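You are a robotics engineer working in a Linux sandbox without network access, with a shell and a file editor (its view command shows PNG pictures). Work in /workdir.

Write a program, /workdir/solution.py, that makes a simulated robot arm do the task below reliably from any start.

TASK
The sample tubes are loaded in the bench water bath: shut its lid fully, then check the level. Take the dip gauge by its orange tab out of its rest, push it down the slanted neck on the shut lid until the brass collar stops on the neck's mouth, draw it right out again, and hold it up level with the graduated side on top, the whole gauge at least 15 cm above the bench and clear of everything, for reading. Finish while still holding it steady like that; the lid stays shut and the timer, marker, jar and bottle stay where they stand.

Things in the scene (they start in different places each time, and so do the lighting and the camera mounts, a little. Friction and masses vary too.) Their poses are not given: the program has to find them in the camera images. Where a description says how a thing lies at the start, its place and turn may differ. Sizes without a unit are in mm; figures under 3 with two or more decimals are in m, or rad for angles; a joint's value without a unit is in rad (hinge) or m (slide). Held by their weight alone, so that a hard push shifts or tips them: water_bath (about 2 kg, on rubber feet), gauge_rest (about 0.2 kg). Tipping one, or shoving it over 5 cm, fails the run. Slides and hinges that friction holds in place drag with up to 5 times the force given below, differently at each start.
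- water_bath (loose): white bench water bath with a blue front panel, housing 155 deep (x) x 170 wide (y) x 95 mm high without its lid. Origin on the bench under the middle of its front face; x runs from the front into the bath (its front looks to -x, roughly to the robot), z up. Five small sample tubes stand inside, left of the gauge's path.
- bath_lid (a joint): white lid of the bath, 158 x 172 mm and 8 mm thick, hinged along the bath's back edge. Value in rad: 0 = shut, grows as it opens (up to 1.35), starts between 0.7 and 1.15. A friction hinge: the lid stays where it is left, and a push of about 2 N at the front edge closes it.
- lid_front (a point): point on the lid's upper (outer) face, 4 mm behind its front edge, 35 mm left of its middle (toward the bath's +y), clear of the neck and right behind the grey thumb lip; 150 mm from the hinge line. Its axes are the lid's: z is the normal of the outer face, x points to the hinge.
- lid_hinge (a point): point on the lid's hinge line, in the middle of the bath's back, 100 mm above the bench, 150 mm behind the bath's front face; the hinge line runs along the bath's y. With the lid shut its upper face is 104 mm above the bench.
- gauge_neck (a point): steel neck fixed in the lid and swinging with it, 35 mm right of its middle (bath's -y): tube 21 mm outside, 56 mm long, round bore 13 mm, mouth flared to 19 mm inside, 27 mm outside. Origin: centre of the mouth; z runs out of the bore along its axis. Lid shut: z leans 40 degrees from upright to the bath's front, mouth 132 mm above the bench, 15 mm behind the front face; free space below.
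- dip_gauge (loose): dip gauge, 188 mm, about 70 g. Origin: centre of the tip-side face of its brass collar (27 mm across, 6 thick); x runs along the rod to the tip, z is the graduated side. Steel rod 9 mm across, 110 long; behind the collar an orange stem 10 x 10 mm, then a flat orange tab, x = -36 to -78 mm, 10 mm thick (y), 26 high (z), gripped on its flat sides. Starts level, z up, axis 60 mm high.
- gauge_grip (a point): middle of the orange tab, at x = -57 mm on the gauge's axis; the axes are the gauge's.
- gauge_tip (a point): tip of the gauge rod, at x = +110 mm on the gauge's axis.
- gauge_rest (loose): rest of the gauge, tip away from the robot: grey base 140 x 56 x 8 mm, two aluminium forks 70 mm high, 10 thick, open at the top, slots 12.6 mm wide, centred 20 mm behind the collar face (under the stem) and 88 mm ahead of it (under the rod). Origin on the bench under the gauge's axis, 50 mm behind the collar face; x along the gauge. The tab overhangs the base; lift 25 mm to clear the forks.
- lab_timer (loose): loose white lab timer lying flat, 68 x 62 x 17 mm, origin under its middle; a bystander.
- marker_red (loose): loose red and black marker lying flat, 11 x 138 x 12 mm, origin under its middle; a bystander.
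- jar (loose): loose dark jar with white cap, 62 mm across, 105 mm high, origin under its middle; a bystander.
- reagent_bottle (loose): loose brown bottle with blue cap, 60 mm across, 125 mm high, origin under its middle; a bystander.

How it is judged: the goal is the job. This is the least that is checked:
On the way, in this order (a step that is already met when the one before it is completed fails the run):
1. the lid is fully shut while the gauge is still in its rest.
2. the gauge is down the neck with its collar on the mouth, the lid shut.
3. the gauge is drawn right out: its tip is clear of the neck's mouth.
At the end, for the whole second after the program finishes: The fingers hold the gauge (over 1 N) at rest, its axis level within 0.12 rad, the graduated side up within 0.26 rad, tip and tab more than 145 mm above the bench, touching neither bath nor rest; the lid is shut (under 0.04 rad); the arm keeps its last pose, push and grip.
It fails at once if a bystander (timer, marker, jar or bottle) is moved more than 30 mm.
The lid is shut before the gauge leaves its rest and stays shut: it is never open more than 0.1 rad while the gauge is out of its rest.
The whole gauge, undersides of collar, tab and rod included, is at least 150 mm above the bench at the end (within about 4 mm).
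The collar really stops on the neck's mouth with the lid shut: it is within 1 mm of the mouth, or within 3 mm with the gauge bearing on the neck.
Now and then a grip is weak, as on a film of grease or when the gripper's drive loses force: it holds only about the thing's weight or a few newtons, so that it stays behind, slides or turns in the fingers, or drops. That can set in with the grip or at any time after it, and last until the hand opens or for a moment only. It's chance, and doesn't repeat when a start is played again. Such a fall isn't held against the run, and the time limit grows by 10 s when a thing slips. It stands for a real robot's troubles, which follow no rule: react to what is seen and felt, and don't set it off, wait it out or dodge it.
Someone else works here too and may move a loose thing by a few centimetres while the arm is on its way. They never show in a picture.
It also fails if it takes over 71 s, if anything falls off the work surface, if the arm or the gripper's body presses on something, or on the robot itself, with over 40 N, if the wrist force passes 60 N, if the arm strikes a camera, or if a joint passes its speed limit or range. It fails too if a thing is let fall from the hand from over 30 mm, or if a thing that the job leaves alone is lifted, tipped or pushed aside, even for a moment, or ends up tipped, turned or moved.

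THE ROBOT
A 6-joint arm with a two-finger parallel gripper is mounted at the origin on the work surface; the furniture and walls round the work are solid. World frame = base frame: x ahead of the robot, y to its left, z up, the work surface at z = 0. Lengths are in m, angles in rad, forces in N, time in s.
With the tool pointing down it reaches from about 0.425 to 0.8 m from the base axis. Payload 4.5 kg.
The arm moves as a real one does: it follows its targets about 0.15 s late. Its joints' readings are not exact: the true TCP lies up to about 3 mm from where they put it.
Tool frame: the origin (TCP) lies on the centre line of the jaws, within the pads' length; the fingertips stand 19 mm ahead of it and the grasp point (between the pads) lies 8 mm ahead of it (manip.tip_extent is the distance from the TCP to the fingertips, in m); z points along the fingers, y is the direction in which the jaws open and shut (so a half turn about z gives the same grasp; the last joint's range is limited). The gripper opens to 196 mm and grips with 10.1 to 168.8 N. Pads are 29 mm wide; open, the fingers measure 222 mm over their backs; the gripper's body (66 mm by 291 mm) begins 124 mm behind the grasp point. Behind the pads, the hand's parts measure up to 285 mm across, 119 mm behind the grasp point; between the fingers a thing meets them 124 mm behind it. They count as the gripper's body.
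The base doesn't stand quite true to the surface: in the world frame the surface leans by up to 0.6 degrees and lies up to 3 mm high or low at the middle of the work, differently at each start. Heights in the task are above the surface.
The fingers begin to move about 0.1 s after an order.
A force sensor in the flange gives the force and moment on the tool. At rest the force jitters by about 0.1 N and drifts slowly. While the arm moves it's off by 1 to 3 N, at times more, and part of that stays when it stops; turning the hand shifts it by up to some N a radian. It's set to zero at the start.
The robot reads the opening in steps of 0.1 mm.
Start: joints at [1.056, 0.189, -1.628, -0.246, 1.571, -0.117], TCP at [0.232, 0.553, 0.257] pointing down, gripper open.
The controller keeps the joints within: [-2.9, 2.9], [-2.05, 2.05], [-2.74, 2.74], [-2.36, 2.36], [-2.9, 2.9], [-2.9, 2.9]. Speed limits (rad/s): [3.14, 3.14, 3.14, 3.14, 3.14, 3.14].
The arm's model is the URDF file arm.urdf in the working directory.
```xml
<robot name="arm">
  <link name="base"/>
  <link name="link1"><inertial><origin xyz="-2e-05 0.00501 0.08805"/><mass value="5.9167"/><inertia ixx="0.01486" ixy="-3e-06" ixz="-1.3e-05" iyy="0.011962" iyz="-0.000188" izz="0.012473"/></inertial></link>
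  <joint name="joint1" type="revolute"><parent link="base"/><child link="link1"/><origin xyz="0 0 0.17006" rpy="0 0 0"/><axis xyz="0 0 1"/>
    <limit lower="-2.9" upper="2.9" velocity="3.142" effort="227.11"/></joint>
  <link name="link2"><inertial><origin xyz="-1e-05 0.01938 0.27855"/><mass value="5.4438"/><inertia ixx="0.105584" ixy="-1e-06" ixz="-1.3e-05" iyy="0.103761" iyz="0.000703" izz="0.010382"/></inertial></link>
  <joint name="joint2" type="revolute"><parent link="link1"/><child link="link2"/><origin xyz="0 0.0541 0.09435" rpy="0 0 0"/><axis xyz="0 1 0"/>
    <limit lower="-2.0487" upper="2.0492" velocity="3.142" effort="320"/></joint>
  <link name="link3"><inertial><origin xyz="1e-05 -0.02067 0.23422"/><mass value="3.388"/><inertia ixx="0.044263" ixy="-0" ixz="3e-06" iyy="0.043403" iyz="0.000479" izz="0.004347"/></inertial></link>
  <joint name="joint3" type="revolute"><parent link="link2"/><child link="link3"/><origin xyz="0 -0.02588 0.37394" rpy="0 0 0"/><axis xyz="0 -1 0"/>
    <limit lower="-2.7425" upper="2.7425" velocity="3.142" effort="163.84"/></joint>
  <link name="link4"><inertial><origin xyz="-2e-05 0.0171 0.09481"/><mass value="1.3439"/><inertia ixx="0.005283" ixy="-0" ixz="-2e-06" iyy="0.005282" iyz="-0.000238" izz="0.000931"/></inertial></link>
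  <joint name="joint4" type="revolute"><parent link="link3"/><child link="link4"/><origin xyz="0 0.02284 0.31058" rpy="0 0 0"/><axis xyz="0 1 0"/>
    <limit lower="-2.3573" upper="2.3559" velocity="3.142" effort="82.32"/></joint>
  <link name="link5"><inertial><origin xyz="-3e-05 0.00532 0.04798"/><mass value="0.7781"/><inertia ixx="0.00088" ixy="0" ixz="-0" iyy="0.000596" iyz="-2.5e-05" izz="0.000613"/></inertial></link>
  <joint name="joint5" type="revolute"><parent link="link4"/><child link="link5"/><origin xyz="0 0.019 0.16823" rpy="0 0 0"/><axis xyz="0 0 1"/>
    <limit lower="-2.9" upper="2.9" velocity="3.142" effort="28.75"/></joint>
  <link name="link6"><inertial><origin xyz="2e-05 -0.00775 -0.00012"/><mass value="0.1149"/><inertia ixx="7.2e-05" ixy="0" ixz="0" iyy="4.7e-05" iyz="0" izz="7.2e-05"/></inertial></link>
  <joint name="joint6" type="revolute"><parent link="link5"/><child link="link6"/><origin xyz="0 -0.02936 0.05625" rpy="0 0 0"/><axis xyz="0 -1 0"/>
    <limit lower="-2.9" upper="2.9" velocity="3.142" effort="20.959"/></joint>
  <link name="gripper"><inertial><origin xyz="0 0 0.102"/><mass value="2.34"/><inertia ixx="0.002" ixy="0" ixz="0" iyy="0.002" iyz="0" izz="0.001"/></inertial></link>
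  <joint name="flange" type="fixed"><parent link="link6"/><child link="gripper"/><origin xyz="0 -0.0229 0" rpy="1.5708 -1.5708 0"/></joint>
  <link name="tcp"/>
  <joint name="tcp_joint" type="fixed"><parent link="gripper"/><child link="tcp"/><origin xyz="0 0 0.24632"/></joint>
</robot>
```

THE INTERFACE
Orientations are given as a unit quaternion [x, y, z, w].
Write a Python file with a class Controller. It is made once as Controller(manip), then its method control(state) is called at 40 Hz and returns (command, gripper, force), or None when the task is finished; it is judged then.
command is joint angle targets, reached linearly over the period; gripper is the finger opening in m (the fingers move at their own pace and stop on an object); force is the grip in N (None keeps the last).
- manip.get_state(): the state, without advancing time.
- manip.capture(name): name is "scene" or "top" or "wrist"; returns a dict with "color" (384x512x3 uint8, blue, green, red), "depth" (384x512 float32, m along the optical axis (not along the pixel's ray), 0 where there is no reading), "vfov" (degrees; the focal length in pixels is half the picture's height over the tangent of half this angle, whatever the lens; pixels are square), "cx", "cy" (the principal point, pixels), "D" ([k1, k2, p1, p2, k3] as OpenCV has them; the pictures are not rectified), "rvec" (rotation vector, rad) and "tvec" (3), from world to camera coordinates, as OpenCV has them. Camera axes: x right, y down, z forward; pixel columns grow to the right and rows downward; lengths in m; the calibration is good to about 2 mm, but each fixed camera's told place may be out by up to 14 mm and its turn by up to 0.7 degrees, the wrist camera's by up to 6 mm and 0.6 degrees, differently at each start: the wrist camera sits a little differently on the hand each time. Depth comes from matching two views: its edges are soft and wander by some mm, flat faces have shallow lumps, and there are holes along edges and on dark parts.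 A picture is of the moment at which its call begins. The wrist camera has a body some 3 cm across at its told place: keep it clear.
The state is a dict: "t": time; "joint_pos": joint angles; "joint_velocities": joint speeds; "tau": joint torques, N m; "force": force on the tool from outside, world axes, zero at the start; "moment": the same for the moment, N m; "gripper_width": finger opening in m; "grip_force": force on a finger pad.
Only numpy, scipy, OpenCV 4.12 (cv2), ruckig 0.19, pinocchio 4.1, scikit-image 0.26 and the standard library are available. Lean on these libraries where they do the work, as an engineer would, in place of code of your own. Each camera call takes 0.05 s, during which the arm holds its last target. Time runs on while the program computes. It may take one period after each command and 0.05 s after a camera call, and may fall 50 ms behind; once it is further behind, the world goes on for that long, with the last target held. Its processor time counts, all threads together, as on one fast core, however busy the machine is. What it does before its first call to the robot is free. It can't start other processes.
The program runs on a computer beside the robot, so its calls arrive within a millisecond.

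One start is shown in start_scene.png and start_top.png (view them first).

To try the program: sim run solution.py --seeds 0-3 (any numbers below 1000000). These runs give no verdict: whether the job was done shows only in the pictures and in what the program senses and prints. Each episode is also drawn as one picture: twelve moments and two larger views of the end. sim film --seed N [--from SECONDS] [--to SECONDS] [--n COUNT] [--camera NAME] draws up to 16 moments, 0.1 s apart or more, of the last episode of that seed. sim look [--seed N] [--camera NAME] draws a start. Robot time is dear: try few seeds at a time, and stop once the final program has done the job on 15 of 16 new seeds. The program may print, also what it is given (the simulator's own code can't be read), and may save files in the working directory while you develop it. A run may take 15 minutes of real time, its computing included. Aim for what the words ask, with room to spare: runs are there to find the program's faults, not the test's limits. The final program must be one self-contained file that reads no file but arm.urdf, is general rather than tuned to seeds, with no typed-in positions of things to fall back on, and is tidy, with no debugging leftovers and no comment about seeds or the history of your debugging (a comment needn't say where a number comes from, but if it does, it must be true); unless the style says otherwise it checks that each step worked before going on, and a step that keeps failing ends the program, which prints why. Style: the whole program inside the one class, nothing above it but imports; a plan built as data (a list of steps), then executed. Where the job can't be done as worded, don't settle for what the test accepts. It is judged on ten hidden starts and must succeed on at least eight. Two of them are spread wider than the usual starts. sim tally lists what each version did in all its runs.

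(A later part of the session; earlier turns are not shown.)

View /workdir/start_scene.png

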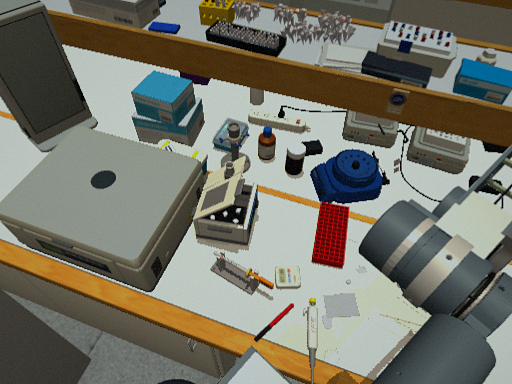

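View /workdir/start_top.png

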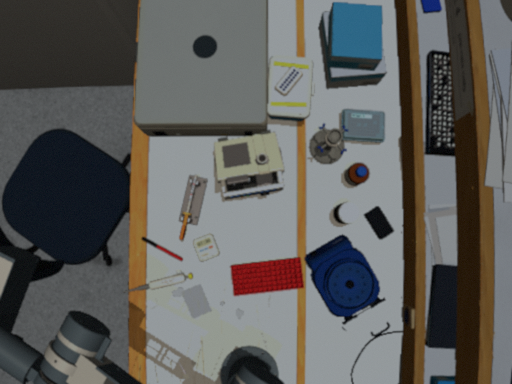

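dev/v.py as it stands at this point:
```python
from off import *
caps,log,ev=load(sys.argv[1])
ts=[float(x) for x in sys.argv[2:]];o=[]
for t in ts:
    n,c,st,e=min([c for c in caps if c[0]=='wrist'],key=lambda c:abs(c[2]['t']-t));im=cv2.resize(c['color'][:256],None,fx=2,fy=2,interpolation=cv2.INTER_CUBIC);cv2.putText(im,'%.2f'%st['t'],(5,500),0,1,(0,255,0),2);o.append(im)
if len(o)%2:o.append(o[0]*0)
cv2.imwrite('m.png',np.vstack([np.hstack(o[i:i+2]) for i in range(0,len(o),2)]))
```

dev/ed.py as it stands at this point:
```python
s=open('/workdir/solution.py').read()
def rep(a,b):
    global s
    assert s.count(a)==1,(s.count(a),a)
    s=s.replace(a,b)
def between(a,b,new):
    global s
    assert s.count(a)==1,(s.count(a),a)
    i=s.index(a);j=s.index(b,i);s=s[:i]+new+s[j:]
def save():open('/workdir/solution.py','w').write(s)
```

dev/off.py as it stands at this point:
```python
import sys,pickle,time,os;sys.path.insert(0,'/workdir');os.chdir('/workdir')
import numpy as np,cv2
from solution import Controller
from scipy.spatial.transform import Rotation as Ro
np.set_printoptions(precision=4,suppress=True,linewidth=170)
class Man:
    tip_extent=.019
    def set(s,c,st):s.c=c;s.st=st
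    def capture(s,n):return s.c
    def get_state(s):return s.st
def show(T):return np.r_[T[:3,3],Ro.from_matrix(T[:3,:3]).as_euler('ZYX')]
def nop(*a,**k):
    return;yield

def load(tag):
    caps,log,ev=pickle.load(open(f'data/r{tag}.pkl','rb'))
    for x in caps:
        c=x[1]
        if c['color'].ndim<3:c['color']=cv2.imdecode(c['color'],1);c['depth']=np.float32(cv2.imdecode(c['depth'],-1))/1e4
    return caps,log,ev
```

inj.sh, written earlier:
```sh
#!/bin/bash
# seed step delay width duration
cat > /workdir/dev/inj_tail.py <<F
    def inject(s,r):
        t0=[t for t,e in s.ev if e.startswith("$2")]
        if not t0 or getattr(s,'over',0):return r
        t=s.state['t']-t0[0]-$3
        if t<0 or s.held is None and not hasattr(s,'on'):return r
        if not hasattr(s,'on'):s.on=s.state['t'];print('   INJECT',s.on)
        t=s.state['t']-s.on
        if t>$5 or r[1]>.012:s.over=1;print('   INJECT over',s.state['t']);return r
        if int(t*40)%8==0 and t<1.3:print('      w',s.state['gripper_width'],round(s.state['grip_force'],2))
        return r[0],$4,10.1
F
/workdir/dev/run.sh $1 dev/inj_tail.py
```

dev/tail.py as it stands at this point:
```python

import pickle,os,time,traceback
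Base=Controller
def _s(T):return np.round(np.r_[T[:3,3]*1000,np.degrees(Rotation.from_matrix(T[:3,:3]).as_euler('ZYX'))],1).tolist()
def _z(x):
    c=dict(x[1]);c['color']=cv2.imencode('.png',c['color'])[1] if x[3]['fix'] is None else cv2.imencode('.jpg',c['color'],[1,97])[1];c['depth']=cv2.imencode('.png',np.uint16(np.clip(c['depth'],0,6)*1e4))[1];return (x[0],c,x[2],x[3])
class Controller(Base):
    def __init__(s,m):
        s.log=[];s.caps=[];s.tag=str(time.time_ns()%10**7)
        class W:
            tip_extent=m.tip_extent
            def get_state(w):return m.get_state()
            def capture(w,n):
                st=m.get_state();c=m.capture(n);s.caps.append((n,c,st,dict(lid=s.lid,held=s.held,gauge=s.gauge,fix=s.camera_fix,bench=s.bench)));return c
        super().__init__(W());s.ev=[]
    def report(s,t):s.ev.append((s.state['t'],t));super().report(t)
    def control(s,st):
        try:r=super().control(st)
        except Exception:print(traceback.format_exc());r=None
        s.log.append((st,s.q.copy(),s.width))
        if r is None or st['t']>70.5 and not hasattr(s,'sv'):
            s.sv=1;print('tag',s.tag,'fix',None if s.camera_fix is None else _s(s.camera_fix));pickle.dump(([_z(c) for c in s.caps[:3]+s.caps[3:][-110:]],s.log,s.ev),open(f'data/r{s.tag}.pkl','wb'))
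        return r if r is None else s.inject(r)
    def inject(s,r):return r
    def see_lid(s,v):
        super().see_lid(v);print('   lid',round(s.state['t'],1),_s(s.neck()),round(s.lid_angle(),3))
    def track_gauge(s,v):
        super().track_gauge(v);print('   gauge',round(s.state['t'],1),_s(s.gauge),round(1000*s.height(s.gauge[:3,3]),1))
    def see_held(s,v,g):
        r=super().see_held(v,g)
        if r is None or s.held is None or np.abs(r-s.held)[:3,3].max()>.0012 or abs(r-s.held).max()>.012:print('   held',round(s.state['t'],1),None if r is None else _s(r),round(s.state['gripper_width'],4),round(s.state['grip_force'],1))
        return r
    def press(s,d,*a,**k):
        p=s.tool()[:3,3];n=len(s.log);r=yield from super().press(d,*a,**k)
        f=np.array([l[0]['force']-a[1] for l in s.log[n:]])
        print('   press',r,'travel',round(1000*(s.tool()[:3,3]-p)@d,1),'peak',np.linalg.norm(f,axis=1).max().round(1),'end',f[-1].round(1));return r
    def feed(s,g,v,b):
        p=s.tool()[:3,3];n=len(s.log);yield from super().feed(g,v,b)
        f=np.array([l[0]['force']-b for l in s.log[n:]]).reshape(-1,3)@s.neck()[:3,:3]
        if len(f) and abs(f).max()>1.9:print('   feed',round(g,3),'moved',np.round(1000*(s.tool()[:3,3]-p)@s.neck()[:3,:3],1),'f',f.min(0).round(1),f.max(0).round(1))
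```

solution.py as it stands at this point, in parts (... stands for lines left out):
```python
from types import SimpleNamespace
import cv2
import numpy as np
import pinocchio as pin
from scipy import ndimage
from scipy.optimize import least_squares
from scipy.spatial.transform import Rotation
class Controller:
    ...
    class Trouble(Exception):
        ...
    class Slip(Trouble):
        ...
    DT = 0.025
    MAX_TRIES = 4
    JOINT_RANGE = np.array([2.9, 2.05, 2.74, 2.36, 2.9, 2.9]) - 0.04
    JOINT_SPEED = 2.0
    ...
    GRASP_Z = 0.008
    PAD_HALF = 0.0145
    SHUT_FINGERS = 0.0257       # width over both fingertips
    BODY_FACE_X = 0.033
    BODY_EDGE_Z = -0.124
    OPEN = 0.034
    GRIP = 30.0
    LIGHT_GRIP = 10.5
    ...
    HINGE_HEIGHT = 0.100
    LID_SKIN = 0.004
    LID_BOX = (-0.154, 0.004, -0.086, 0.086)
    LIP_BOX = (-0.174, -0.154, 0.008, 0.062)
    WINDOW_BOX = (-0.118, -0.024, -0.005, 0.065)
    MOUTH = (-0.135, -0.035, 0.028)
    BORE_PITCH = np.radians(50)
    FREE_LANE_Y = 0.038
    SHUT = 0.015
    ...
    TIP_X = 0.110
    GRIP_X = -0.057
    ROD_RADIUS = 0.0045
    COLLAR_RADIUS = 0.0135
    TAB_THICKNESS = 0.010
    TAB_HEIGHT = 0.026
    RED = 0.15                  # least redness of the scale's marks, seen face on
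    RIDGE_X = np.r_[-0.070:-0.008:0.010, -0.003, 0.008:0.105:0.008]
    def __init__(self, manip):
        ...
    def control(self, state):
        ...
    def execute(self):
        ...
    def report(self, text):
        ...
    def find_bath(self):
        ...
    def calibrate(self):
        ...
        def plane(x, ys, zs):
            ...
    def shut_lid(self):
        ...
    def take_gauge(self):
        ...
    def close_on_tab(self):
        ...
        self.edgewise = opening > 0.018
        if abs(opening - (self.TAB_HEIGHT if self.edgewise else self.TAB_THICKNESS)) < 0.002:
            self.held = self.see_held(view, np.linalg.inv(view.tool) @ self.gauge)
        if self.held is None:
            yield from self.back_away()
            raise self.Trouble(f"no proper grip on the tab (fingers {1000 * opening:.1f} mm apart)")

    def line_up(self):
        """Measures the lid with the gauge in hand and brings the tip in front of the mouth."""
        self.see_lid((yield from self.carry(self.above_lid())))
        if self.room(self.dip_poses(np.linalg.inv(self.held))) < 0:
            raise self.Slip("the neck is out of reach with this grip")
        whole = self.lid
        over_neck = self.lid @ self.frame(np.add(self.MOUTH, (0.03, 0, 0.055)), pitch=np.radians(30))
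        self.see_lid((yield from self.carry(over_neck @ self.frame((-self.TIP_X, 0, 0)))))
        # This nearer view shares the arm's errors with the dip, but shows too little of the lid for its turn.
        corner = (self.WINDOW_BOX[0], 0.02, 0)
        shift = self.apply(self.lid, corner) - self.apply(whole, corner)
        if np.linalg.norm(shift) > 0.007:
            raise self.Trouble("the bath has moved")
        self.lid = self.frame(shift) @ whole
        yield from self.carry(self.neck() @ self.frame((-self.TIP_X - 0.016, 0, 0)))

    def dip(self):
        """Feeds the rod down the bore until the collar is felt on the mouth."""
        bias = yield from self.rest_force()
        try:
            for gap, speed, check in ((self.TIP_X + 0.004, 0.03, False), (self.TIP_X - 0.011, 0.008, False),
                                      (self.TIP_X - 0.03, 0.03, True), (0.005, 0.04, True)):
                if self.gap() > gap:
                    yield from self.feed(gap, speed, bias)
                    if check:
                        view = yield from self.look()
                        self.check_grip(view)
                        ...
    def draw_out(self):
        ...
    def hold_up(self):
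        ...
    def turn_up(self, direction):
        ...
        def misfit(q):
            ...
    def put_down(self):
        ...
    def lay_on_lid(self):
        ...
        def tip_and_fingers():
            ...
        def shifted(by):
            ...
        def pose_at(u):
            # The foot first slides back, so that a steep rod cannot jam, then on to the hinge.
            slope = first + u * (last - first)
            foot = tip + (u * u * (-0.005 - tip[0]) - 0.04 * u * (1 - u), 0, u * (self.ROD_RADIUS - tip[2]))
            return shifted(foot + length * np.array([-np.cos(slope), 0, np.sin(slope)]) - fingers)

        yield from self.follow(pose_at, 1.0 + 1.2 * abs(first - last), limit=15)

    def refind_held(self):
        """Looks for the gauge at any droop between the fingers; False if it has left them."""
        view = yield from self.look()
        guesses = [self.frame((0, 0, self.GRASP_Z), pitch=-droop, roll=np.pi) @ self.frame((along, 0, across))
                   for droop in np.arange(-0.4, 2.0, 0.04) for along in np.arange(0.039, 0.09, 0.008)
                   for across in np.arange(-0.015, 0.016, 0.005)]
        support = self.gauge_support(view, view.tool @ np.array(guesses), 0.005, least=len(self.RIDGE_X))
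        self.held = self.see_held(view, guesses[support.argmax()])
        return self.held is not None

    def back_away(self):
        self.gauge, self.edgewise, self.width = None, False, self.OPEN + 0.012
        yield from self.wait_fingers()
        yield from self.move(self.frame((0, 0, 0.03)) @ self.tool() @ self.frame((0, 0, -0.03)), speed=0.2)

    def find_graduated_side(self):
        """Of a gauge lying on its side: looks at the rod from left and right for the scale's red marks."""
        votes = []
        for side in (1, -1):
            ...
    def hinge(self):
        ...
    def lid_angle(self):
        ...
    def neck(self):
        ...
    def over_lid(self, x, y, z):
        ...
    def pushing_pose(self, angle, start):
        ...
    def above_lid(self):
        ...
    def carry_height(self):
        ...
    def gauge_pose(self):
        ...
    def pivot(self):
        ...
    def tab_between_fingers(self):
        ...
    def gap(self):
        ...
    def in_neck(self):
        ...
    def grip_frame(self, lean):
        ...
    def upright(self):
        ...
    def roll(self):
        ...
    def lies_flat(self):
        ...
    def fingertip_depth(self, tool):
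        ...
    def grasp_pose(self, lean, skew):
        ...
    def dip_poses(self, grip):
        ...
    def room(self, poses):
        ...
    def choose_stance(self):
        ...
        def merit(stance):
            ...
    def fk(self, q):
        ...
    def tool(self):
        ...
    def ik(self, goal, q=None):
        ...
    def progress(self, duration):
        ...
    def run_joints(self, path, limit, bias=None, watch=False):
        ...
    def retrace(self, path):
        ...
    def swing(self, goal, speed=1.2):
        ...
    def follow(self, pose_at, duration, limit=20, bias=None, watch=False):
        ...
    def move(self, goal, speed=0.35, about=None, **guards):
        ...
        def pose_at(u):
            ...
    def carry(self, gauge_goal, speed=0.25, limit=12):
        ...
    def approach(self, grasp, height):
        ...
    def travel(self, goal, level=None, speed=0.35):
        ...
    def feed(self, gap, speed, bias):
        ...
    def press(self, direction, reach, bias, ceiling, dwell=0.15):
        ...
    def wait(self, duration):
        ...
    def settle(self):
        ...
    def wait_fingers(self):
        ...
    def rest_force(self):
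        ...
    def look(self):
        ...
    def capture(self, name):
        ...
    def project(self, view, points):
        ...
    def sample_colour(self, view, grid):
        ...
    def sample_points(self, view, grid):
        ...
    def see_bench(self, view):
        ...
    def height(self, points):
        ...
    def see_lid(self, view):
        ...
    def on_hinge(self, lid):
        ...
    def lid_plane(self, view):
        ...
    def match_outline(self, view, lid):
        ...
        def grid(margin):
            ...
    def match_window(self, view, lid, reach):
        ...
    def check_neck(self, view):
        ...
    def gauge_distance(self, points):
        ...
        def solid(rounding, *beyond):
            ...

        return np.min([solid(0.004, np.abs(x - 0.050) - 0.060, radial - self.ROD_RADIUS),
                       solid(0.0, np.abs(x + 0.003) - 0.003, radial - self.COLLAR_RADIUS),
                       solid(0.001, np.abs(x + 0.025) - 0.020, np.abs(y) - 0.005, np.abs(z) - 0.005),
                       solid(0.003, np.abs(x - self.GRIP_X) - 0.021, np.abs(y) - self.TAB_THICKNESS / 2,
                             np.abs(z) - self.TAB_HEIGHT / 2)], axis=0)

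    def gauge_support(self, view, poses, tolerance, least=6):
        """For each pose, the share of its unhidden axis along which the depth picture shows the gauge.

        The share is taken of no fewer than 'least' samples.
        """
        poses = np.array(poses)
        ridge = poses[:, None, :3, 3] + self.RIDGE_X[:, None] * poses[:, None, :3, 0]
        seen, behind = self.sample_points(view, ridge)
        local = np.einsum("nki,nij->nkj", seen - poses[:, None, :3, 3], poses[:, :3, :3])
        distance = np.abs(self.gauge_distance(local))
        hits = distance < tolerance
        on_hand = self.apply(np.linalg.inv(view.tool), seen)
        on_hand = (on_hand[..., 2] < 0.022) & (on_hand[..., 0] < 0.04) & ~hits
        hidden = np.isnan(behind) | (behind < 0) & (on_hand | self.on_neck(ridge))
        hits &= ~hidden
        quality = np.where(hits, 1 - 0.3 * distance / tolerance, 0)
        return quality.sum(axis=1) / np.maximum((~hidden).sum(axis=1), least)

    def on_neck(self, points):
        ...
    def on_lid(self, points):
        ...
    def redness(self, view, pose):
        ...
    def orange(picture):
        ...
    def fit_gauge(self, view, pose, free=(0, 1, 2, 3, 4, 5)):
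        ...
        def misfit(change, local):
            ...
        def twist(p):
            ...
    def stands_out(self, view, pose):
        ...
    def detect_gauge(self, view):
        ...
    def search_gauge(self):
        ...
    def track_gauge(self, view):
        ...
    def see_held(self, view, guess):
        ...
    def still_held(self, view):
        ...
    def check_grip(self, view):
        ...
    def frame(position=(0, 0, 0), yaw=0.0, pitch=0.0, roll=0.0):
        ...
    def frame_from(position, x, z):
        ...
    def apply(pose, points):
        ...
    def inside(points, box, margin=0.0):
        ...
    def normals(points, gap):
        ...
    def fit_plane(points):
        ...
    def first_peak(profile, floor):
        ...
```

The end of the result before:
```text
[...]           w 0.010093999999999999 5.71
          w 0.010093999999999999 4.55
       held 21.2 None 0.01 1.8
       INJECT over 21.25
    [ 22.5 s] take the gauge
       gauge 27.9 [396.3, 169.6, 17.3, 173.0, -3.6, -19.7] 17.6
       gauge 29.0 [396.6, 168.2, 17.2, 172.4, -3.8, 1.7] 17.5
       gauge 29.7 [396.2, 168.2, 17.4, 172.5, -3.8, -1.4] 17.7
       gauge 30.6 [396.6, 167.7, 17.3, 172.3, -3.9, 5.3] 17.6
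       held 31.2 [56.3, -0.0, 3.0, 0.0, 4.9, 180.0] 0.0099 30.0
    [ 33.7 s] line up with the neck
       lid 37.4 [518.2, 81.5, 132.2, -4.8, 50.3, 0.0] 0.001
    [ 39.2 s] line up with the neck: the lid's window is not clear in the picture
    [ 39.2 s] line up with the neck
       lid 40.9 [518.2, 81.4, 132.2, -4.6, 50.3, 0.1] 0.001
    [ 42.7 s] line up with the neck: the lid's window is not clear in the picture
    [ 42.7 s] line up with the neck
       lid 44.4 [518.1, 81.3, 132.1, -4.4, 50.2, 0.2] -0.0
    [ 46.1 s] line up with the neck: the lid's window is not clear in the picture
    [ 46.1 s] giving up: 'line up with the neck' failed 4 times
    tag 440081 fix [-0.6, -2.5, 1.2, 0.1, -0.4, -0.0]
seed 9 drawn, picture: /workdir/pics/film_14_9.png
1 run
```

```bash
cd /workdir; python3 dev/v.py 440081 19 21.2 22.7 30.6 37.4 39.2; sim film --seed 9 --from 18.8 --to 22.5 --n 16
```

View /workdir/m.png

```text
picture: /workdir/pics/part_2_9.png
```

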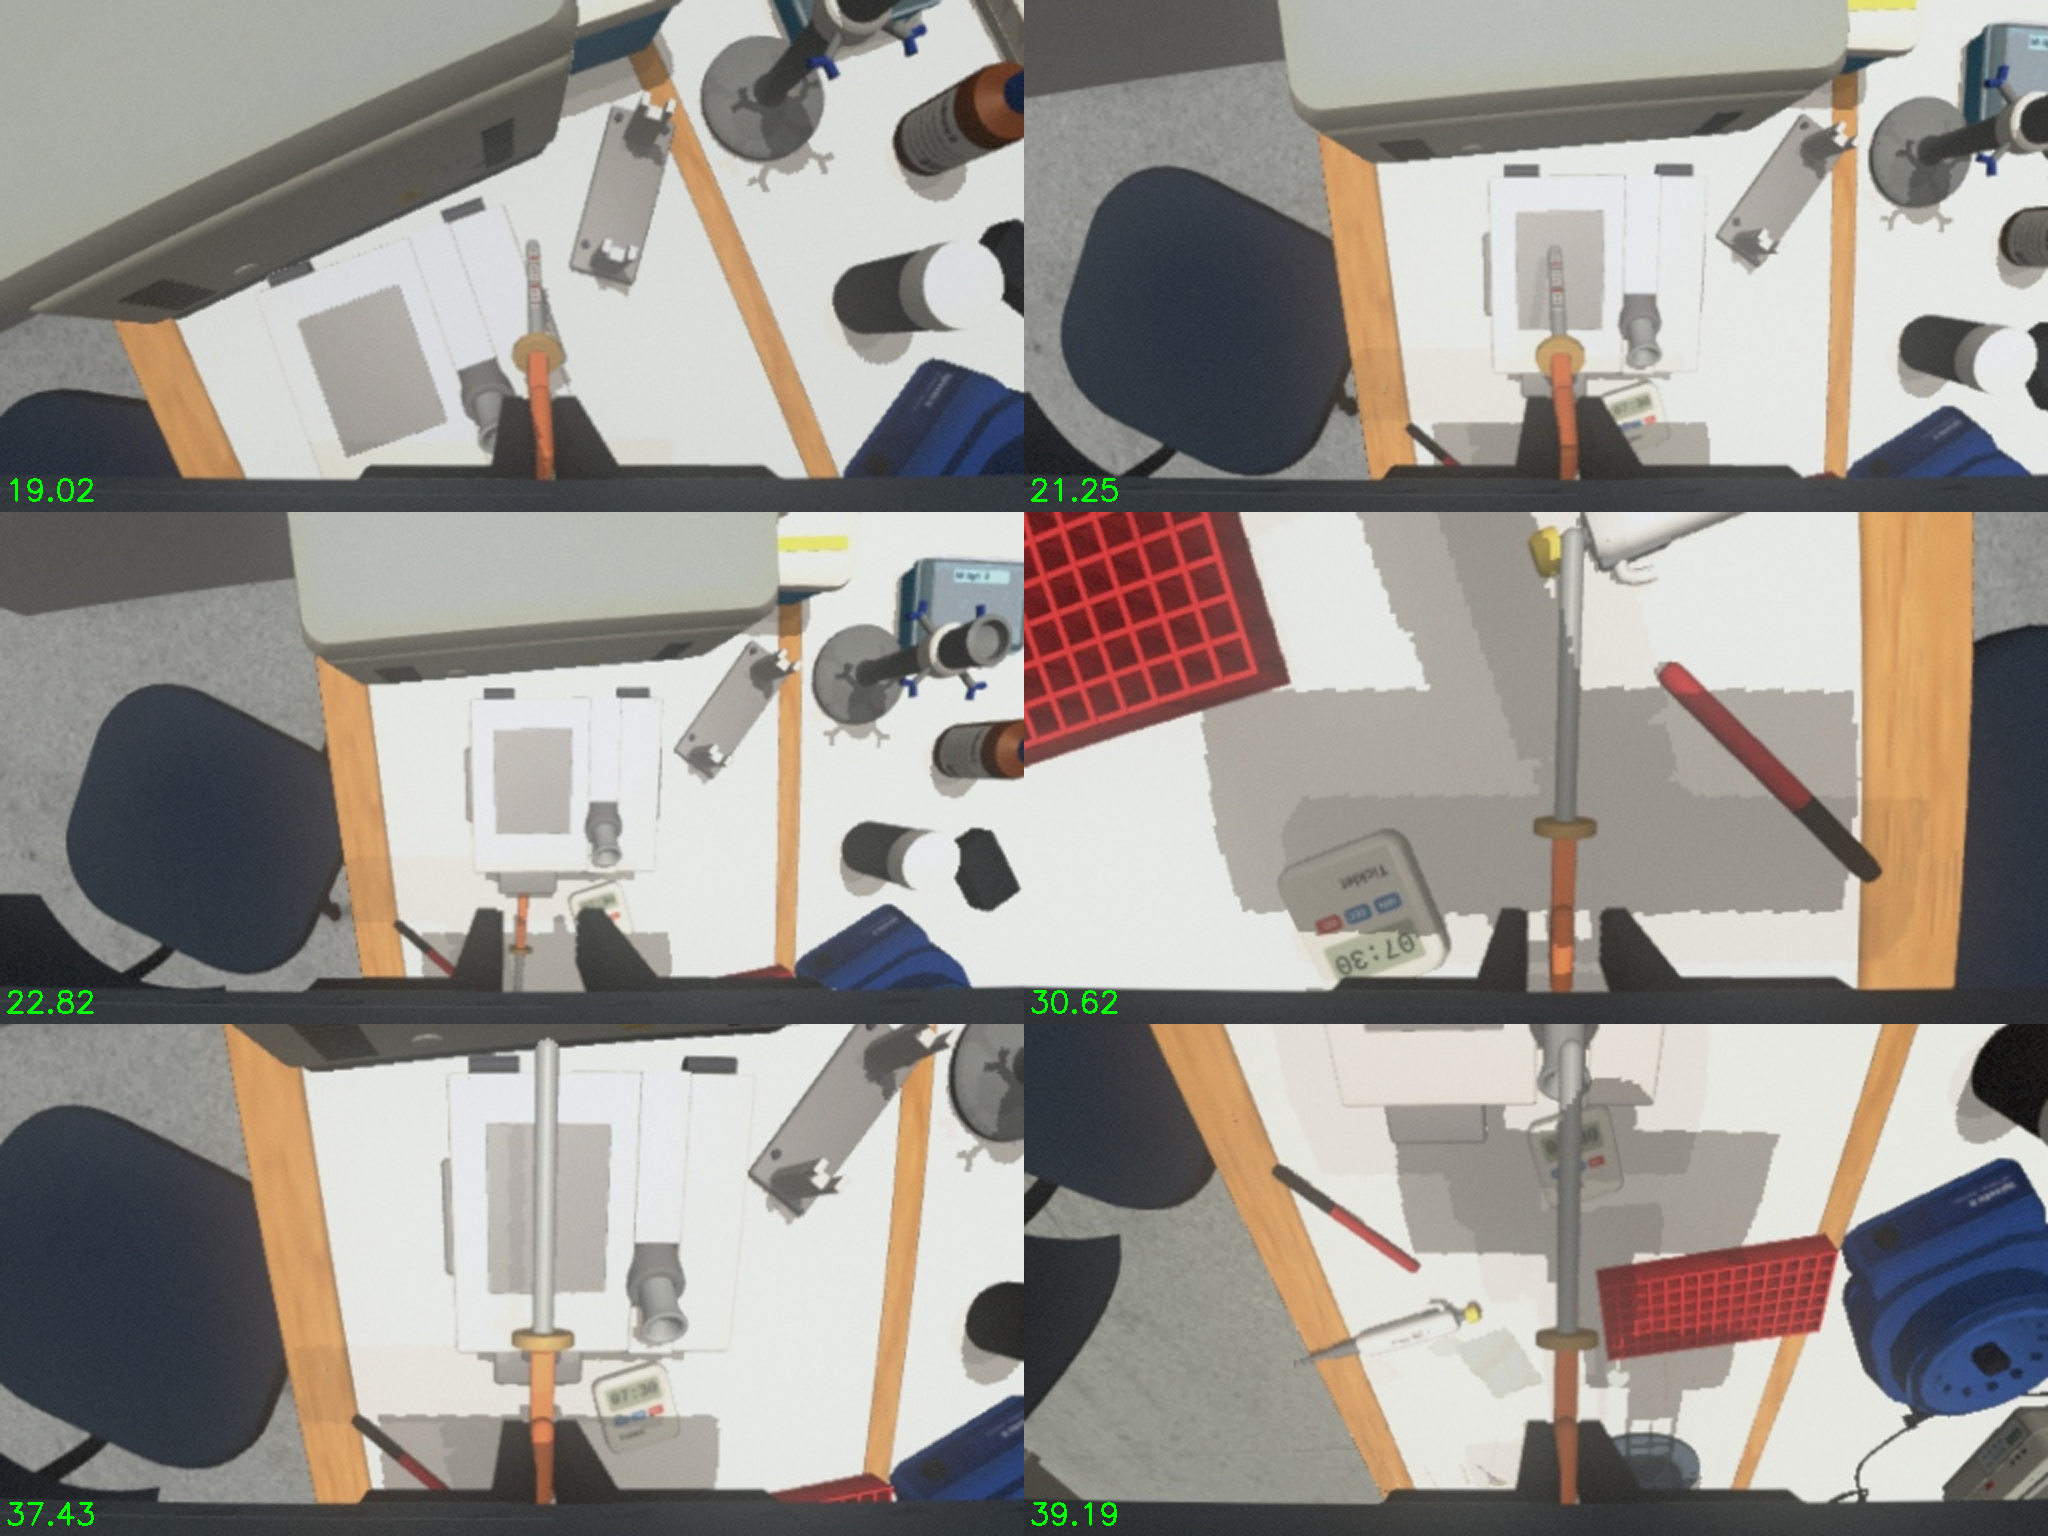

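```bash
cd /workdir/dev; python3 - <<'E'
from ed import *
between("    def line_up(self):","    def dip(",'''    def line_up(self):
        """Measures the lid with the gauge in hand and brings the tip in front of the mouth."""
        if self.room(self.dip_poses(np.linalg.inv(self.held))) < 0:
            raise self.Slip("the neck is out of reach with this grip")
        self.see_lid((yield from self.carry(self.above_lid())))
        whole = self.lid
        # A nearer view shares the arm's errors with the dip, but shows too little of the lid for its turn.
        near = self.over_lid(-0.255, self.MOUTH[1], 0.16) @ self.frame(pitch=-0.35) @ self.held
        clearance = self.apply(np.linalg.inv(whole) @ near, [self.TIP_X, 0, 0])[2] - self.MOUTH[2]
        view = yield from self.carry(self.frame((0, 0, max(0.04 - clearance, 0))) @ near)
        try:
            self.see_lid(view)
        except self.Trouble as trouble:
            self.report(f"going by the view from above: {trouble}")
        corner = (self.WINDOW_BOX[0], 0.02, 0)
        shift = self.apply(self.lid, corner) - self.apply(whole, corner)
        if np.linalg.norm(shift) > 0.007:
            raise self.Trouble("the bath has moved")
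        self.lid = self.frame(shift) @ whole
        yield from self.carry(self.neck() @ self.frame((-self.TIP_X - 0.016, 0, 0)))

''')
between("    def refind_held(self):","    def back_away",'''    def refind_held(self):
        """Looks for the gauge at any droop between the fingers; False if it has left them."""
        view = yield from self.look()
        self.held = None
        if self.state["gripper_width"] > 0.006:
            guesses = view.tool @ np.array([
                self.frame((0, 0, self.GRASP_Z), pitch=-droop, roll=np.pi) @ self.frame((along, 0, across))
                for droop in np.arange(-0.4, 2.0, 0.04) for along in np.arange(0.039, 0.09, 0.008)
                for across in np.arange(-0.015, 0.016, 0.005)])
            best = guesses[self.gauge_support(view, guesses, 0.006, least=len(self.RIDGE_X)).argmax()]
            self.held = np.linalg.inv(view.tool) @ self.fit_gauge(view, best, (0, 2, 4))
        return self.held is not None

''')
save()
E
cd ..; python3 - <<'E'
import sys;sys.path.insert(0,'dev')
from off import *
c=Controller(Man());c.lid=c.frame((0,0,.104));print(show(c.over_lid(-0.255, c.MOUTH[1], 0.16) @ c.frame(pitch=-0.35)))
print(show(c.lid @ c.frame(np.add(c.MOUTH, (0.03, 0, 0.055)), pitch=np.radians(30))@c.frame((-.11,0,0))@c.grip_frame(.1745)))
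print(show(c.over_lid(-.2,0,.2) @ c.frame(pitch=-0.2)),(c.over_lid(-.2,0,.2) @ c.frame(pitch=-0.2))[:3,2])
for tag in('440081','1152324'):
  caps,log,ev=load(tag);m=Man();c=Controller(m);c.settle=nop
  for x in caps:
    if 18.2<x[2]['t']<25:
        m.set(x[1],x[2]);c.state=x[2];c.q=x[2]['joint_pos'];e=x[3];c.lid=e['lid'];c.bench=e['bench'];c.camera_fix=e['fix'];t=time.time()
        if x[2]['gripper_width']<.012:list(c.refind_held());print(round(x[2]['t'],1),show(c.held),c.pivot(),time.time()-t)
E
cat >> dev/tail.py <<'E'
    def refind_held(s):
        r=yield from super().refind_held()
        print('   refind',round(s.state['t'],1),r and (_s(s.held),s.pivot().round(4),_s(np.linalg.inv(s.lid)@s.gauge_pose())));return r
    def redness(s,v,p):
        r=super().redness(v,p);print('   red',round(float(r),3));return r
E
```

```text
[-0.255  -0.035   0.26    0.      0.35    3.1416]
[-0.2469 -0.035   0.278   0.      0.3491  3.1416]
[-0.2     0.      0.3     0.      0.2     3.1416] [-0.1987 -0.     -0.9801]
18.2 [-0.0088  0.      0.0723  3.1416 -1.2756 -0.    ] [-0.0641  0.     -0.0102] 0.5179402828216553
18.5 [ 0.053  -0.      0.0281  0.     -0.3547  3.1416] [-0.0567 -0.      0.0005] 0.24497127532958984
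18.8 [ 0.0293 -0.      0.0579 -0.     -0.9975  3.1416] [-0.0579 -0.      0.0024] 0.24189472198486328
19.0 [ 0.0294 -0.      0.0578 -0.     -0.9912  3.1416] [-0.0578 -0.      0.0026] 0.26201438903808594
21.2 [ 0.0266  0.      0.0459 -0.     -1.4155 -3.1416] [-0.0416  0.     -0.0204] 0.2654249668121338
18.3 [ 0.0055  0.      0.0786  3.1416 -1.3472  0.    ] [-0.0677  0.     -0.021 ] 0.2622852325439453
18.5 [ 0.0297  0.      0.0578  0.     -0.99    3.1416] [-0.0579  0.      0.0025] 0.24724650382995605
21.2 [ 0.0287  0.      0.0579 -0.     -1.0087  3.1416] [-0.0575  0.      0.0023] 0.23707365989685059
22.6 [ 0.029   0.      0.0581 -0.     -1.0034  3.1416] [-0.0578  0.      0.0025] 0.2105717658996582
24.7 [-0.0098  0.      0.0756  3.1416 -1.2608 -0.    ] [-0.0674  0.     -0.0113] 0.20079278945922852
```

```bash
cd /workdir/dev; python3 - <<'E'
from ed import *
between("            guesses = view.tool @ np.array([\n","        return self.held is not None",'''            points = view.points.reshape(-1, 3)
            x, y, z = self.apply(np.linalg.inv(view.tool), points).T
            points = points[(np.abs(y) < 0.003) & (np.hypot(x, z) < 0.2) & (z > -0.03)]
            points = points[(self.height(points) > 0.004) & ~self.on_lid(points) & ~self.on_neck(points)]
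            points = points[::len(points) // 100 + 1]
            guesses = view.tool @ np.array([
                self.frame((0, 0, self.GRASP_Z), pitch=-droop, roll=np.pi) @ self.frame((along, 0, across))
                for droop in np.arange(-0.4, 2.0, 0.035) for along in np.arange(0.039, 0.09, 0.007)
                for across in np.arange(-0.015, 0.016, 0.005)])
            local = np.einsum("nki,nij->nkj", points - guesses[:, None, :3, 3], guesses[:, :3, :3])
            misfit = np.minimum(np.abs(self.gauge_distance(local)), 0.005).sum(axis=1) / 0.005 / max(len(points), 1)
            seen_through = (self.sample_points(view, self.ridge(guesses))[1] > 0.012).mean(axis=1)
            best = guesses[(misfit + 0.5 * seen_through).argmin()]
            self.held = np.linalg.inv(view.tool) @ self.fit_gauge(view, best, (0, 2, 4))
''')
rep("        ridge = poses[:, None, :3, 3] + self.RIDGE_X[:, None] * poses[:, None, :3, 0]\n","        ridge = self.ridge(poses)\n")
rep("    def gauge_support(",'''    def ridge(self, poses):
        """Sample points along the axis of the gauge in each pose."""
        return poses[:, None, :3, 3] + self.RIDGE_X[:, None] * poses[:, None, :3, 0]

    def gauge_support(''')
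rep("        hits = distance < tolerance\n","        hits = (distance < tolerance) & (np.abs(local[..., 0] - self.RIDGE_X) < 0.025)\n")
rep("self.MOUTH[1], 0.16)","self.MOUTH[1], 0.175)")
save()
E
cd ..; cat > dev/n.py <<'E'
from off import *
for tag in('440081','1152324'):
  caps,log,ev=load(tag);m=Man();c=Controller(m);c.settle=nop
  for x in caps:
    if 17.5<x[2]['t']<25:
        m.set(x[1],x[2]);c.state=x[2];c.q=x[2]['joint_pos'];e=x[3];c.lid=e['lid'];c.bench=e['bench'];c.camera_fix=e['fix'];t=time.time()
        if x[2]['gripper_width']<.012:list(c.refind_held());print(round(x[2]['t'],1),show(c.held),c.pivot(),time.time()-t)
E
python3 dev/n.py;  dev/inj.sh 9 "line up" 0.8 0.00995 99
```

```text
17.6 [ 0.0562 -0.      0.018   0.     -0.1751  3.1416] [-0.057 -0.     0.   ] 1.300461769104004
17.9 [ 0.0369  0.      0.0058  0.     -0.1753  3.1416] [-0.036   0.     -0.0086] 0.5598642826080322
18.2 [ 0.056  -0.      0.018   0.     -0.1759  3.1416] [-0.0569 -0.      0.    ] 0.4443545341491699
18.5 [ 0.053   0.      0.0281  0.     -0.3547  3.1416] [-0.0567 -0.      0.0005] 0.4781486988067627
18.8 [ 0.0297  0.      0.0576  0.     -0.9882  3.1416] [-0.0578 -0.      0.0025] 0.3813290596008301
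19.0 [ 0.0297 -0.      0.0578  0.     -0.9868  3.1416] [-0.0579 -0.      0.0027] 0.8816583156585693
21.2 [ 0.0283 -0.      0.0584  0.     -1.0145  3.1416] [-0.0578 -0.      0.0026] 0.9933931827545166
17.7 [ 0.0559  0.      0.0178  0.     -0.1755  3.1416] [-0.0567  0.     -0.0001] 1.5948307514190674
18.0 [ 0.0531  0.      0.0279  0.     -0.3513  3.1416] [-0.0567 -0.      0.0004] 0.43119263648986816
18.3 [ 0.0299  0.      0.0576 -0.     -0.9866  3.1416] [-0.0578  0.      0.0024] 0.37462377548217773
18.5 [ 0.0299 -0.      0.0577  0.     -0.9856  3.1416] [-0.058  -0.      0.0025] 0.36107397079467773
21.2 [ 0.0291  0.      0.0579  0.     -1.0031  3.1416] [-0.0577 -0.      0.0023] 0.31269025802612305
22.6 [ 0.0291  0.      0.058   0.     -1.0017  3.1416] [-0.0578  0.      0.0025] 0.40815186500549316
24.7 [ 0.0554  0.      0.0248  0.     -0.241   3.1416] [-0.0578  0.      0.0031] 0.43304443359375
seed 9: ran (49.68 s, 1.77 s of it while the program computed)
  peaks (forces smoothed over 0.04 s; joint_speed as a share of its limit): {'wrist_N': 23.55, 'joint_speed': 0.48}; upsets: ['water_bath was moved 22 mm at 5.6 s']
  printed:
    [  0.0 s] find the bath
    [  0.0 s] calibrate the wrist camera
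       lid 2.0 [617.8, 86.5, 226.0, 175.4, 76.2, -179.4] 0.933
    [  2.0 s] shut the lid
       lid 3.0 [617.5, 86.6, 225.7, 175.4, 76.4, -179.4] 0.932
       press True travel 4.6 peak 24.6 end [-16.7  -2.2  17.4]
       lid 10.1 [517.4, 82.4, 131.9, -5.1, 50.2, 0.2] -0.002
    [ 10.1 s] take the gauge
       gauge 11.8 [612.6, -58.4, 59.2, -39.5, 0.3, 12.3] 60.2
       gauge 12.6 [612.4, -58.7, 59.4, -38.8, 0.1, 5.2] 60.4
       gauge 13.3 [612.8, -59.0, 59.3, -38.8, 0.0, 4.9] 60.3
       gauge 14.2 [612.3, -59.0, 59.4, -38.7, -0.0, 3.0] 60.3
       held 14.7 [55.8, -0.0, 18.0, 0.0, -10.0, 180.0] 0.0099 30.0
    [ 16.9 s] line up with the neck
       INJECT 17.675
          w 0.009888 30.0
          w 0.009991 10.1
          w 0.009991 1.87
       held 18.4 None 0.0101 6.7
    [ 18.4 s] line up with the neck: the gauge has slipped in the fingers
          w 0.010093999999999999 6.67
          w 0.010093999999999999 6.67
       refind 18.6 ([29.5, 0.0, 57.8, 0.0, -56.6, 180.0], array([-0.0578,  0.    ,  0.0028]), [-92.1, -70.4, 57.6, -19.1, 46.5, -0.2])
          w 0.010093999999999999 7.2
       refind 20.9 ([27.8, 0.0, 58.9, 0.0, -58.6, 180.0], array([-0.058 ,  0.    ,  0.0028]), [-111.9, 38.7, 152.1, -0.4, 58.7, -0.5])
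       refind 22.6 ([27.7, 0.0, 58.9, 0.0, -58.8, 180.0], array([-0.0579, -0.    ,  0.0027]), [-79.9, 38.5, 96.5, -0.4, 58.9, -0.5])
       refind 25.1 ([57.0, 0.0, 13.4, 0.0, -2.0, 180.0], array([-0.0571, -0.    ,  0.0034]), [-110.9, 38.1, 12.8, -0.0, 2.1, -0.3])
       INJECT over 25.1333
    [ 25.8 s] take the gauge
       gauge 26.0 [547.2, 152.3, 117.2, -4.7, -0.7, 0.6] 118.2
       gauge 27.4 [547.8, 152.4, 117.1, -4.7, -0.5, 2.7] 118.2
       held 27.9 [55.8, 0.0, 21.1, 0.0, -10.1, 180.0] 0.0099 29.9
    [ 29.6 s] line up with the neck
       lid 30.2 [517.9, 81.8, 132.0, -4.8, 50.2, 0.2] -0.001
       lid 31.9 [518.9, 80.3, 131.8, -4.2, 49.3, -0.0] -0.017
    [ 33.2 s] push the gauge down
       press True travel 4.1 peak 11.5 end [-6.6  0.5  9.3]
    [ 40.9 s] draw the gauge out
    [ 45.3 s] hold the gauge up
       lid 47.9 [518.4, 81.2, 132.1, -4.5, 50.3, 0.2] -0.0
    [ 48.1 s] done
    tag 2065636 fix [-0.7, -2.5, 1.2, 0.1, -0.4, -0.0]
seed 9 drawn, picture: /workdir/pics/film_15_9.png
1 run
```

```bash
cd /workdir/dev; python3 - <<'E'
from ed import *
between("            points = view.points.reshape(-1, 3)\n            x, y, z","            guesses = view.tool @",'''            x, y, z = np.moveaxis(self.apply(np.linalg.inv(view.tool), view.points), -1, 0)
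            between = (np.abs(y) < 0.003) & (np.hypot(x, z) < 0.2) & (z > -0.03)
            points, orange = view.points[between], self.orange(view.colour)[between]
            free = np.flatnonzero((self.height(points) > 0.004) & ~self.on_lid(points) & ~self.on_neck(points))
            free = free[::len(free) // 80 + 1]
            points, orange = points[free], orange[free]
''')
rep("            misfit = np.minimum(np.abs(self.gauge_distance(local)), 0.005).sum(axis=1) / 0.005 / max(len(points), 1)\n",'''            misfit = np.minimum(np.abs(self.gauge_distance(local)) / 0.005 + (orange != (local[..., 0] < 0.001)), 1)
            misfit = misfit.sum(axis=1) / max(len(points), 1)
''')
save()
E
cd ..; python3 dev/n.py | cut -c1-100; sed -i '/print(.      w/d' dev/inj.sh; sed -i "s/def track_gauge(s,v):/def track_gauge_(s,v):/" dev/tail.py
dev/inj.sh 10 "take the" 0 0.00999 99;  dev/inj.sh 11 "push the" 4.5 0.00999 99; dev/inj.sh 12 "draw the" 1.5 0.00999 99
```

```text
17.6 [ 0.0562  0.      0.0179  0.     -0.1758  3.1416] [-0.0571 -0.     -0.0001] 1.011960506439209
17.9 [ 0.0441  0.      0.0066  0.     -0.1813  3.1416] [-0.0431 -0.     -0.0093] 0.4309382438659668
18.2 [ 0.0561  0.      0.018   0.     -0.1756  3.1416] [-0.057  -0.      0.0001] 0.41695165634155273
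18.5 [ 0.053   0.      0.0281  0.     -0.3547  3.1416] [-0.0567 -0.      0.0005] 0.446533203125
18.8 [ 0.0297 -0.      0.0576  0.     -0.9882  3.1416] [-0.0578 -0.      0.0025] 0.42122673988342285
19.0 [ 0.0297 -0.      0.0578  0.     -0.9868  3.1416] [-0.0579 -0.      0.0027] 0.4172818660736084
21.2 [ 0.0283 -0.      0.0584  0.     -1.0145  3.1416] [-0.0578 -0.      0.0026] 0.396528959274292
17.7 [ 0.0559  0.      0.0178  0.     -0.1755  3.1416] [-0.0567 -0.     -0.0001] 0.47524142265319824
18.0 [ 0.0531  0.      0.0279  0.     -0.3513  3.1416] [-0.0567  0.      0.0004] 0.42223334312438965
18.3 [ 0.0299  0.      0.0576 -0.     -0.9866  3.1416] [-0.0578  0.      0.0024] 0.41785669326782227
18.5 [ 0.0299 -0.      0.0577  0.     -0.9856  3.1416] [-0.058  -0.      0.0025] 0.4324977397918701
21.2 [ 0.0291  0.      0.0579  0.     -1.0031  3.1416] [-0.0577 -0.      0.0023] 0.39855456352233887
22.6 [ 0.0291  0.      0.058   0.     -1.0017  3.1416] [-0.0578  0.      0.0025] 0.4218714237213135
24.7 [ 0.0554  0.      0.0248  0.     -0.241   3.1416] [-0.0578  0.      0.0031] 0.4050629138946533
seed 10: ran (48.94 s, 1.39 s of it while the program computed)
  peaks (forces smoothed over 0.04 s; joint_speed as a share of its limit): {'wrist_N': 16.32, 'joint_speed': 0.41}
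  printed:
    [  0.0 s] find the bath
    [  0.0 s] calibrate the wrist camera
       lid 2.9 [554.3, -150.0, 236.6, -175.7, 68.4, 178.3] 1.072
    [  2.9 s] shut the lid
       lid 4.1 [554.3, -149.9, 235.9, -176.0, 68.1, 178.2] 1.077
       press True travel 4.5 peak 16.4 end [-9.8  2.7 12.6]
       lid 11.5 [455.7, -160.2, 135.6, 7.0, 50.1, 1.3] -0.001
    [ 11.5 s] take the gauge
       held 17.3 [56.6, 0.0, 18.1, 0.0, -10.0, 180.0] 0.0099 30.0
       INJECT 17.2833
       held 17.9 None 0.01 0.4
    [ 17.9 s] take the gauge: the gauge has slipped in the fingers
       refind 18.1 ([55.2, 0.0, 22.8, 0.0, -12.5, 180.0], array([-0.0572,  0.    ,  0.0025]), [-13.7, 332.9, -45.5, -28.0, 2.4, -0.7])
       refind 18.8 ([55.4, -0.0, 21.1, 0.0, -10.1, 180.0], array([-0.0568, -0.    ,  0.0032]), [-13.8, 332.4, -49.9, -28.0, -0.1, -0.7])
       INJECT over 18.8417
    [ 19.4 s] take the gauge
       held 20.5 [56.2, 0.0, 17.8, 0.0, -10.0, 180.0] 0.01 8.1
       held 21.2 [46.6, 0.0, 15.7, 0.0, -10.5, 180.0] 0.01 5.3
    [ 21.2 s] take the gauge: the gauge has slipped in the fingers
       refind 21.4 ([54.7, -0.0, 26.5, 0.0, -10.0, 180.0], array([-0.057 , -0.    ,  0.0087]), [-13.8, 332.0, -49.3, -27.7, -0.1, -0.7])
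       refind 22.0 ([54.5, 0.0, 26.7, 0.0, -10.1, 180.0], array([-0.0569,  0.    ,  0.0089]), [-13.1, 333.1, -49.3, -27.7, -0.0, -0.7])
    [ 22.5 s] take the gauge
       held 23.7 [55.9, 0.0, 17.9, 0.0, -10.1, 180.0] 0.0099 30.0
    [ 25.9 s] line up with the neck
       lid 29.2 [455.4, -160.1, 135.6, 7.0, 50.2, 1.3] 0.001
       lid 30.9 [456.1, -161.1, 135.2, 6.8, 49.6, 1.1] -0.01
    [ 32.2 s] push the gauge down
       press True travel 4.6 peak 10.6 end [-5.6  0.8  8.7]
    [ 40.0 s] draw the gauge out
    [ 44.5 s] hold the gauge up
       lid 47.0 [455.4, -160.2, 135.7, 7.1, 50.3, 1.4] 0.002
    [ 47.3 s] done
    tag 1916399 fix [2.9, 4.6, -3.4, 0.2, -0.1, -0.0]
seed 10 drawn, picture: /workdir/pics/film_16_10.png
1 run
seed 11: ran (45.5 s, 1.1 s of it while the program computed)
  peaks (forces smoothed over 0.04 s; joint_speed as a share of its limit): {'wrist_N': 16.21, 'joint_speed': 0.44}
  printed:
    [  0.0 s] find the bath
    [  0.0 s] calibrate the wrist camera
       lid 1.8 [598.7, 163.9, 220.7, 171.8, 83.3, -176.5] 0.82
    [  1.8 s] shut the lid
       lid 2.9 [599.6, 166.0, 220.7, 171.7, 83.2, -176.7] 0.823
       press True travel 6.2 peak 16.6 end [-10.8  -3.5  12.1]
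       lid 10.2 [534.2, 176.7, 132.0, -11.3, 49.6, -0.2] -0.002
    [ 10.2 s] take the gauge
       held 14.7 [56.9, 0.0, 13.2, 0.0, -5.1, 180.0] 0.0099 30.0
    [ 16.9 s] line up with the neck
       lid 18.8 [534.1, 177.2, 132.0, -11.3, 49.8, -0.2] 0.001
       lid 20.3 [534.8, 176.0, 131.4, -11.3, 48.9, -0.4] -0.014
    [ 22.0 s] push the gauge down
       INJECT 26.4583
       held 27.8 [57.4, 0.0, 14.6, 0.0, -6.0, 180.0] 0.01 0.5
       press False travel 11.9 peak 2.5 end [-0.4 -0.3  1.8]
       held 31.0 [50.3, 0.0, 14.7, 0.0, -4.5, 180.0] 0.01 0.4
    [ 31.0 s] push the gauge down: the gauge has slipped in the fingers
       refind 31.2 ([47.9, -0.0, 1.5, 0.0, 7.7, 180.0], array([-0.0483, -0.    ,  0.    ]), [-128.7, -35.0, 37.3, 0.0, 37.2, 0.0])
       refind 31.9 ([43.5, -0.0, 0.7, 0.0, 8.1, 180.0], array([-0.0441, -0.    , -0.0011]), [-131.2, -35.0, 41.0, 0.0, 36.8, 0.0])
       INJECT over 31.8917
    [ 32.5 s] take the gauge
       held 35.5 [53.4, 0.0, 26.7, 0.0, -20.1, 180.0] 0.01 29.6
    [ 35.5 s] push the gauge down
       press True travel 1.2 peak 10.5 end [-6.5 -1.7  7.6]
    [ 36.9 s] draw the gauge out
       feed 0.045 moved [-37.4  -0.   -0.2] f [-0.5 -0.6 -3.9] [1.1 0.4 0.1]
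       held 39.1 [52.9, 0.0, 27.3, 0.0, -20.8, 180.0] 0.0101 29.7
       feed 0.085 moved [-40.   -0.   -0.7] f [-0.9 -0.9 -4.4] [ 1.3  0.3 -2. ]
       held 40.2 [52.8, 0.0, 27.7, 0.0, -21.1, 180.0] 0.01 29.9
       feed 0.13 moved [-45.    0.2  -0.1] f [-1.4 -0.4 -2.8] [0.9 3.6 0.5]
       held 41.4 [53.2, 0.0, 27.5, 0.0, -20.8, 180.0] 0.0099 29.9
    [ 41.4 s] hold the gauge up
       held 43.8 [52.9, 0.0, 27.4, 0.0, -20.9, 180.0] 0.0099 29.9
       lid 43.8 [533.5, 177.6, 131.6, -11.2, 49.7, -0.0] -0.0
       held 44.0 [52.7, 0.0, 27.2, 0.0, -20.9, 180.0] 0.0099 29.9
    [ 44.0 s] done
    tag 7318895 fix [4.5, -2.4, -2.8, 0.0, 0.1, 0.0]
seed 11 drawn, picture: /workdir/pics/film_17_11.png
1 run
seed 12: ran (46.21 s, 0.96 s of it while the program computed)
  peaks (forces smoothed over 0.04 s; joint_speed as a share of its limit): {'wrist_N': 20.16, 'joint_speed': 0.44}
  printed:
    [  0.0 s] find the bath
    [  0.0 s] calibrate the wrist camera
       lid 1.5 [503.6, 224.0, 215.6, -179.5, 86.4, 176.7] 0.766
    [  1.5 s] shut the lid
       lid 2.6 [503.3, 224.4, 215.2, -179.8, 86.6, 176.6] 0.763
       press True travel 4.1 peak 20.8 end [-12.3  -5.8  15.6]
       lid 9.1 [444.1, 220.1, 131.7, 4.0, 49.6, 0.6] -0.001
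    [  9.1 s] take the gauge
       held 14.2 [56.7, 0.0, 3.0, 0.0, 5.0, 180.0] 0.0099 30.0
    [ 16.4 s] line up with the neck
       lid 19.4 [444.1, 219.4, 131.6, 4.1, 49.7, 0.5] 0.002
       lid 20.9 [444.0, 218.5, 131.6, 4.1, 48.7, 0.4] -0.016
    [ 22.8 s] push the gauge down
       press True travel 4.1 peak 9.2 end [-4.7 -0.3  7.5]
    [ 30.5 s] draw the gauge out
       INJECT 31.9583
       held 32.6 [39.1, 0.0, 3.3, 0.0, 9.3, 180.0] 0.01 0.3
    [ 32.6 s] draw the gauge out: the gauge has slipped in the fingers
       refind 32.8 ([98.6, 0.0, 4.1, 0.0, 10.8, 180.0], array([-0.0976, -0.    ,  0.0146]), [-140.8, -35.0, 27.6, 0.0, 44.2, 0.0])
       refind 33.4 ([64.2, 0.0, 1.6, 0.0, 13.7, 180.0], array([-0.0639, -0.    ,  0.009 ]), [-158.5, -35.0, 57.2, 0.0, 41.3, 0.0])
       INJECT over 33.4333
    [ 34.1 s] take the gauge
       held 37.5 [55.2, 0.0, 22.3, 0.0, -15.2, 180.0] 0.0099 30.0
    [ 37.5 s] draw the gauge out
       feed 0.045 moved [-35.2  -0.   -0.2] f [ 0.1 -0.7 -3.9] [1.7 0.7 0.3]
       feed 0.085 moved [-40.    0.   -0.7] f [-0.5 -0.8 -4.1] [ 2.1  0.4 -2.3]
       held 40.8 [55.1, 0.0, 23.3, 0.0, -16.1, 180.0] 0.0099 30.0
       feed 0.13 moved [-45.   0.  -0.] f [-0.6 -0.8 -2.4] [2.  1.2 0.9]
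    [ 42.0 s] hold the gauge up
       lid 44.4 [444.5, 219.6, 131.2, 4.8, 49.7, 0.8] -0.0
    [ 44.6 s] done
    tag 9319534 fix [-1.8, 1.0, 4.0, -0.1, -0.0, 0.0]
seed 12 drawn, picture: /workdir/pics/film_18_12.png
1 run
```

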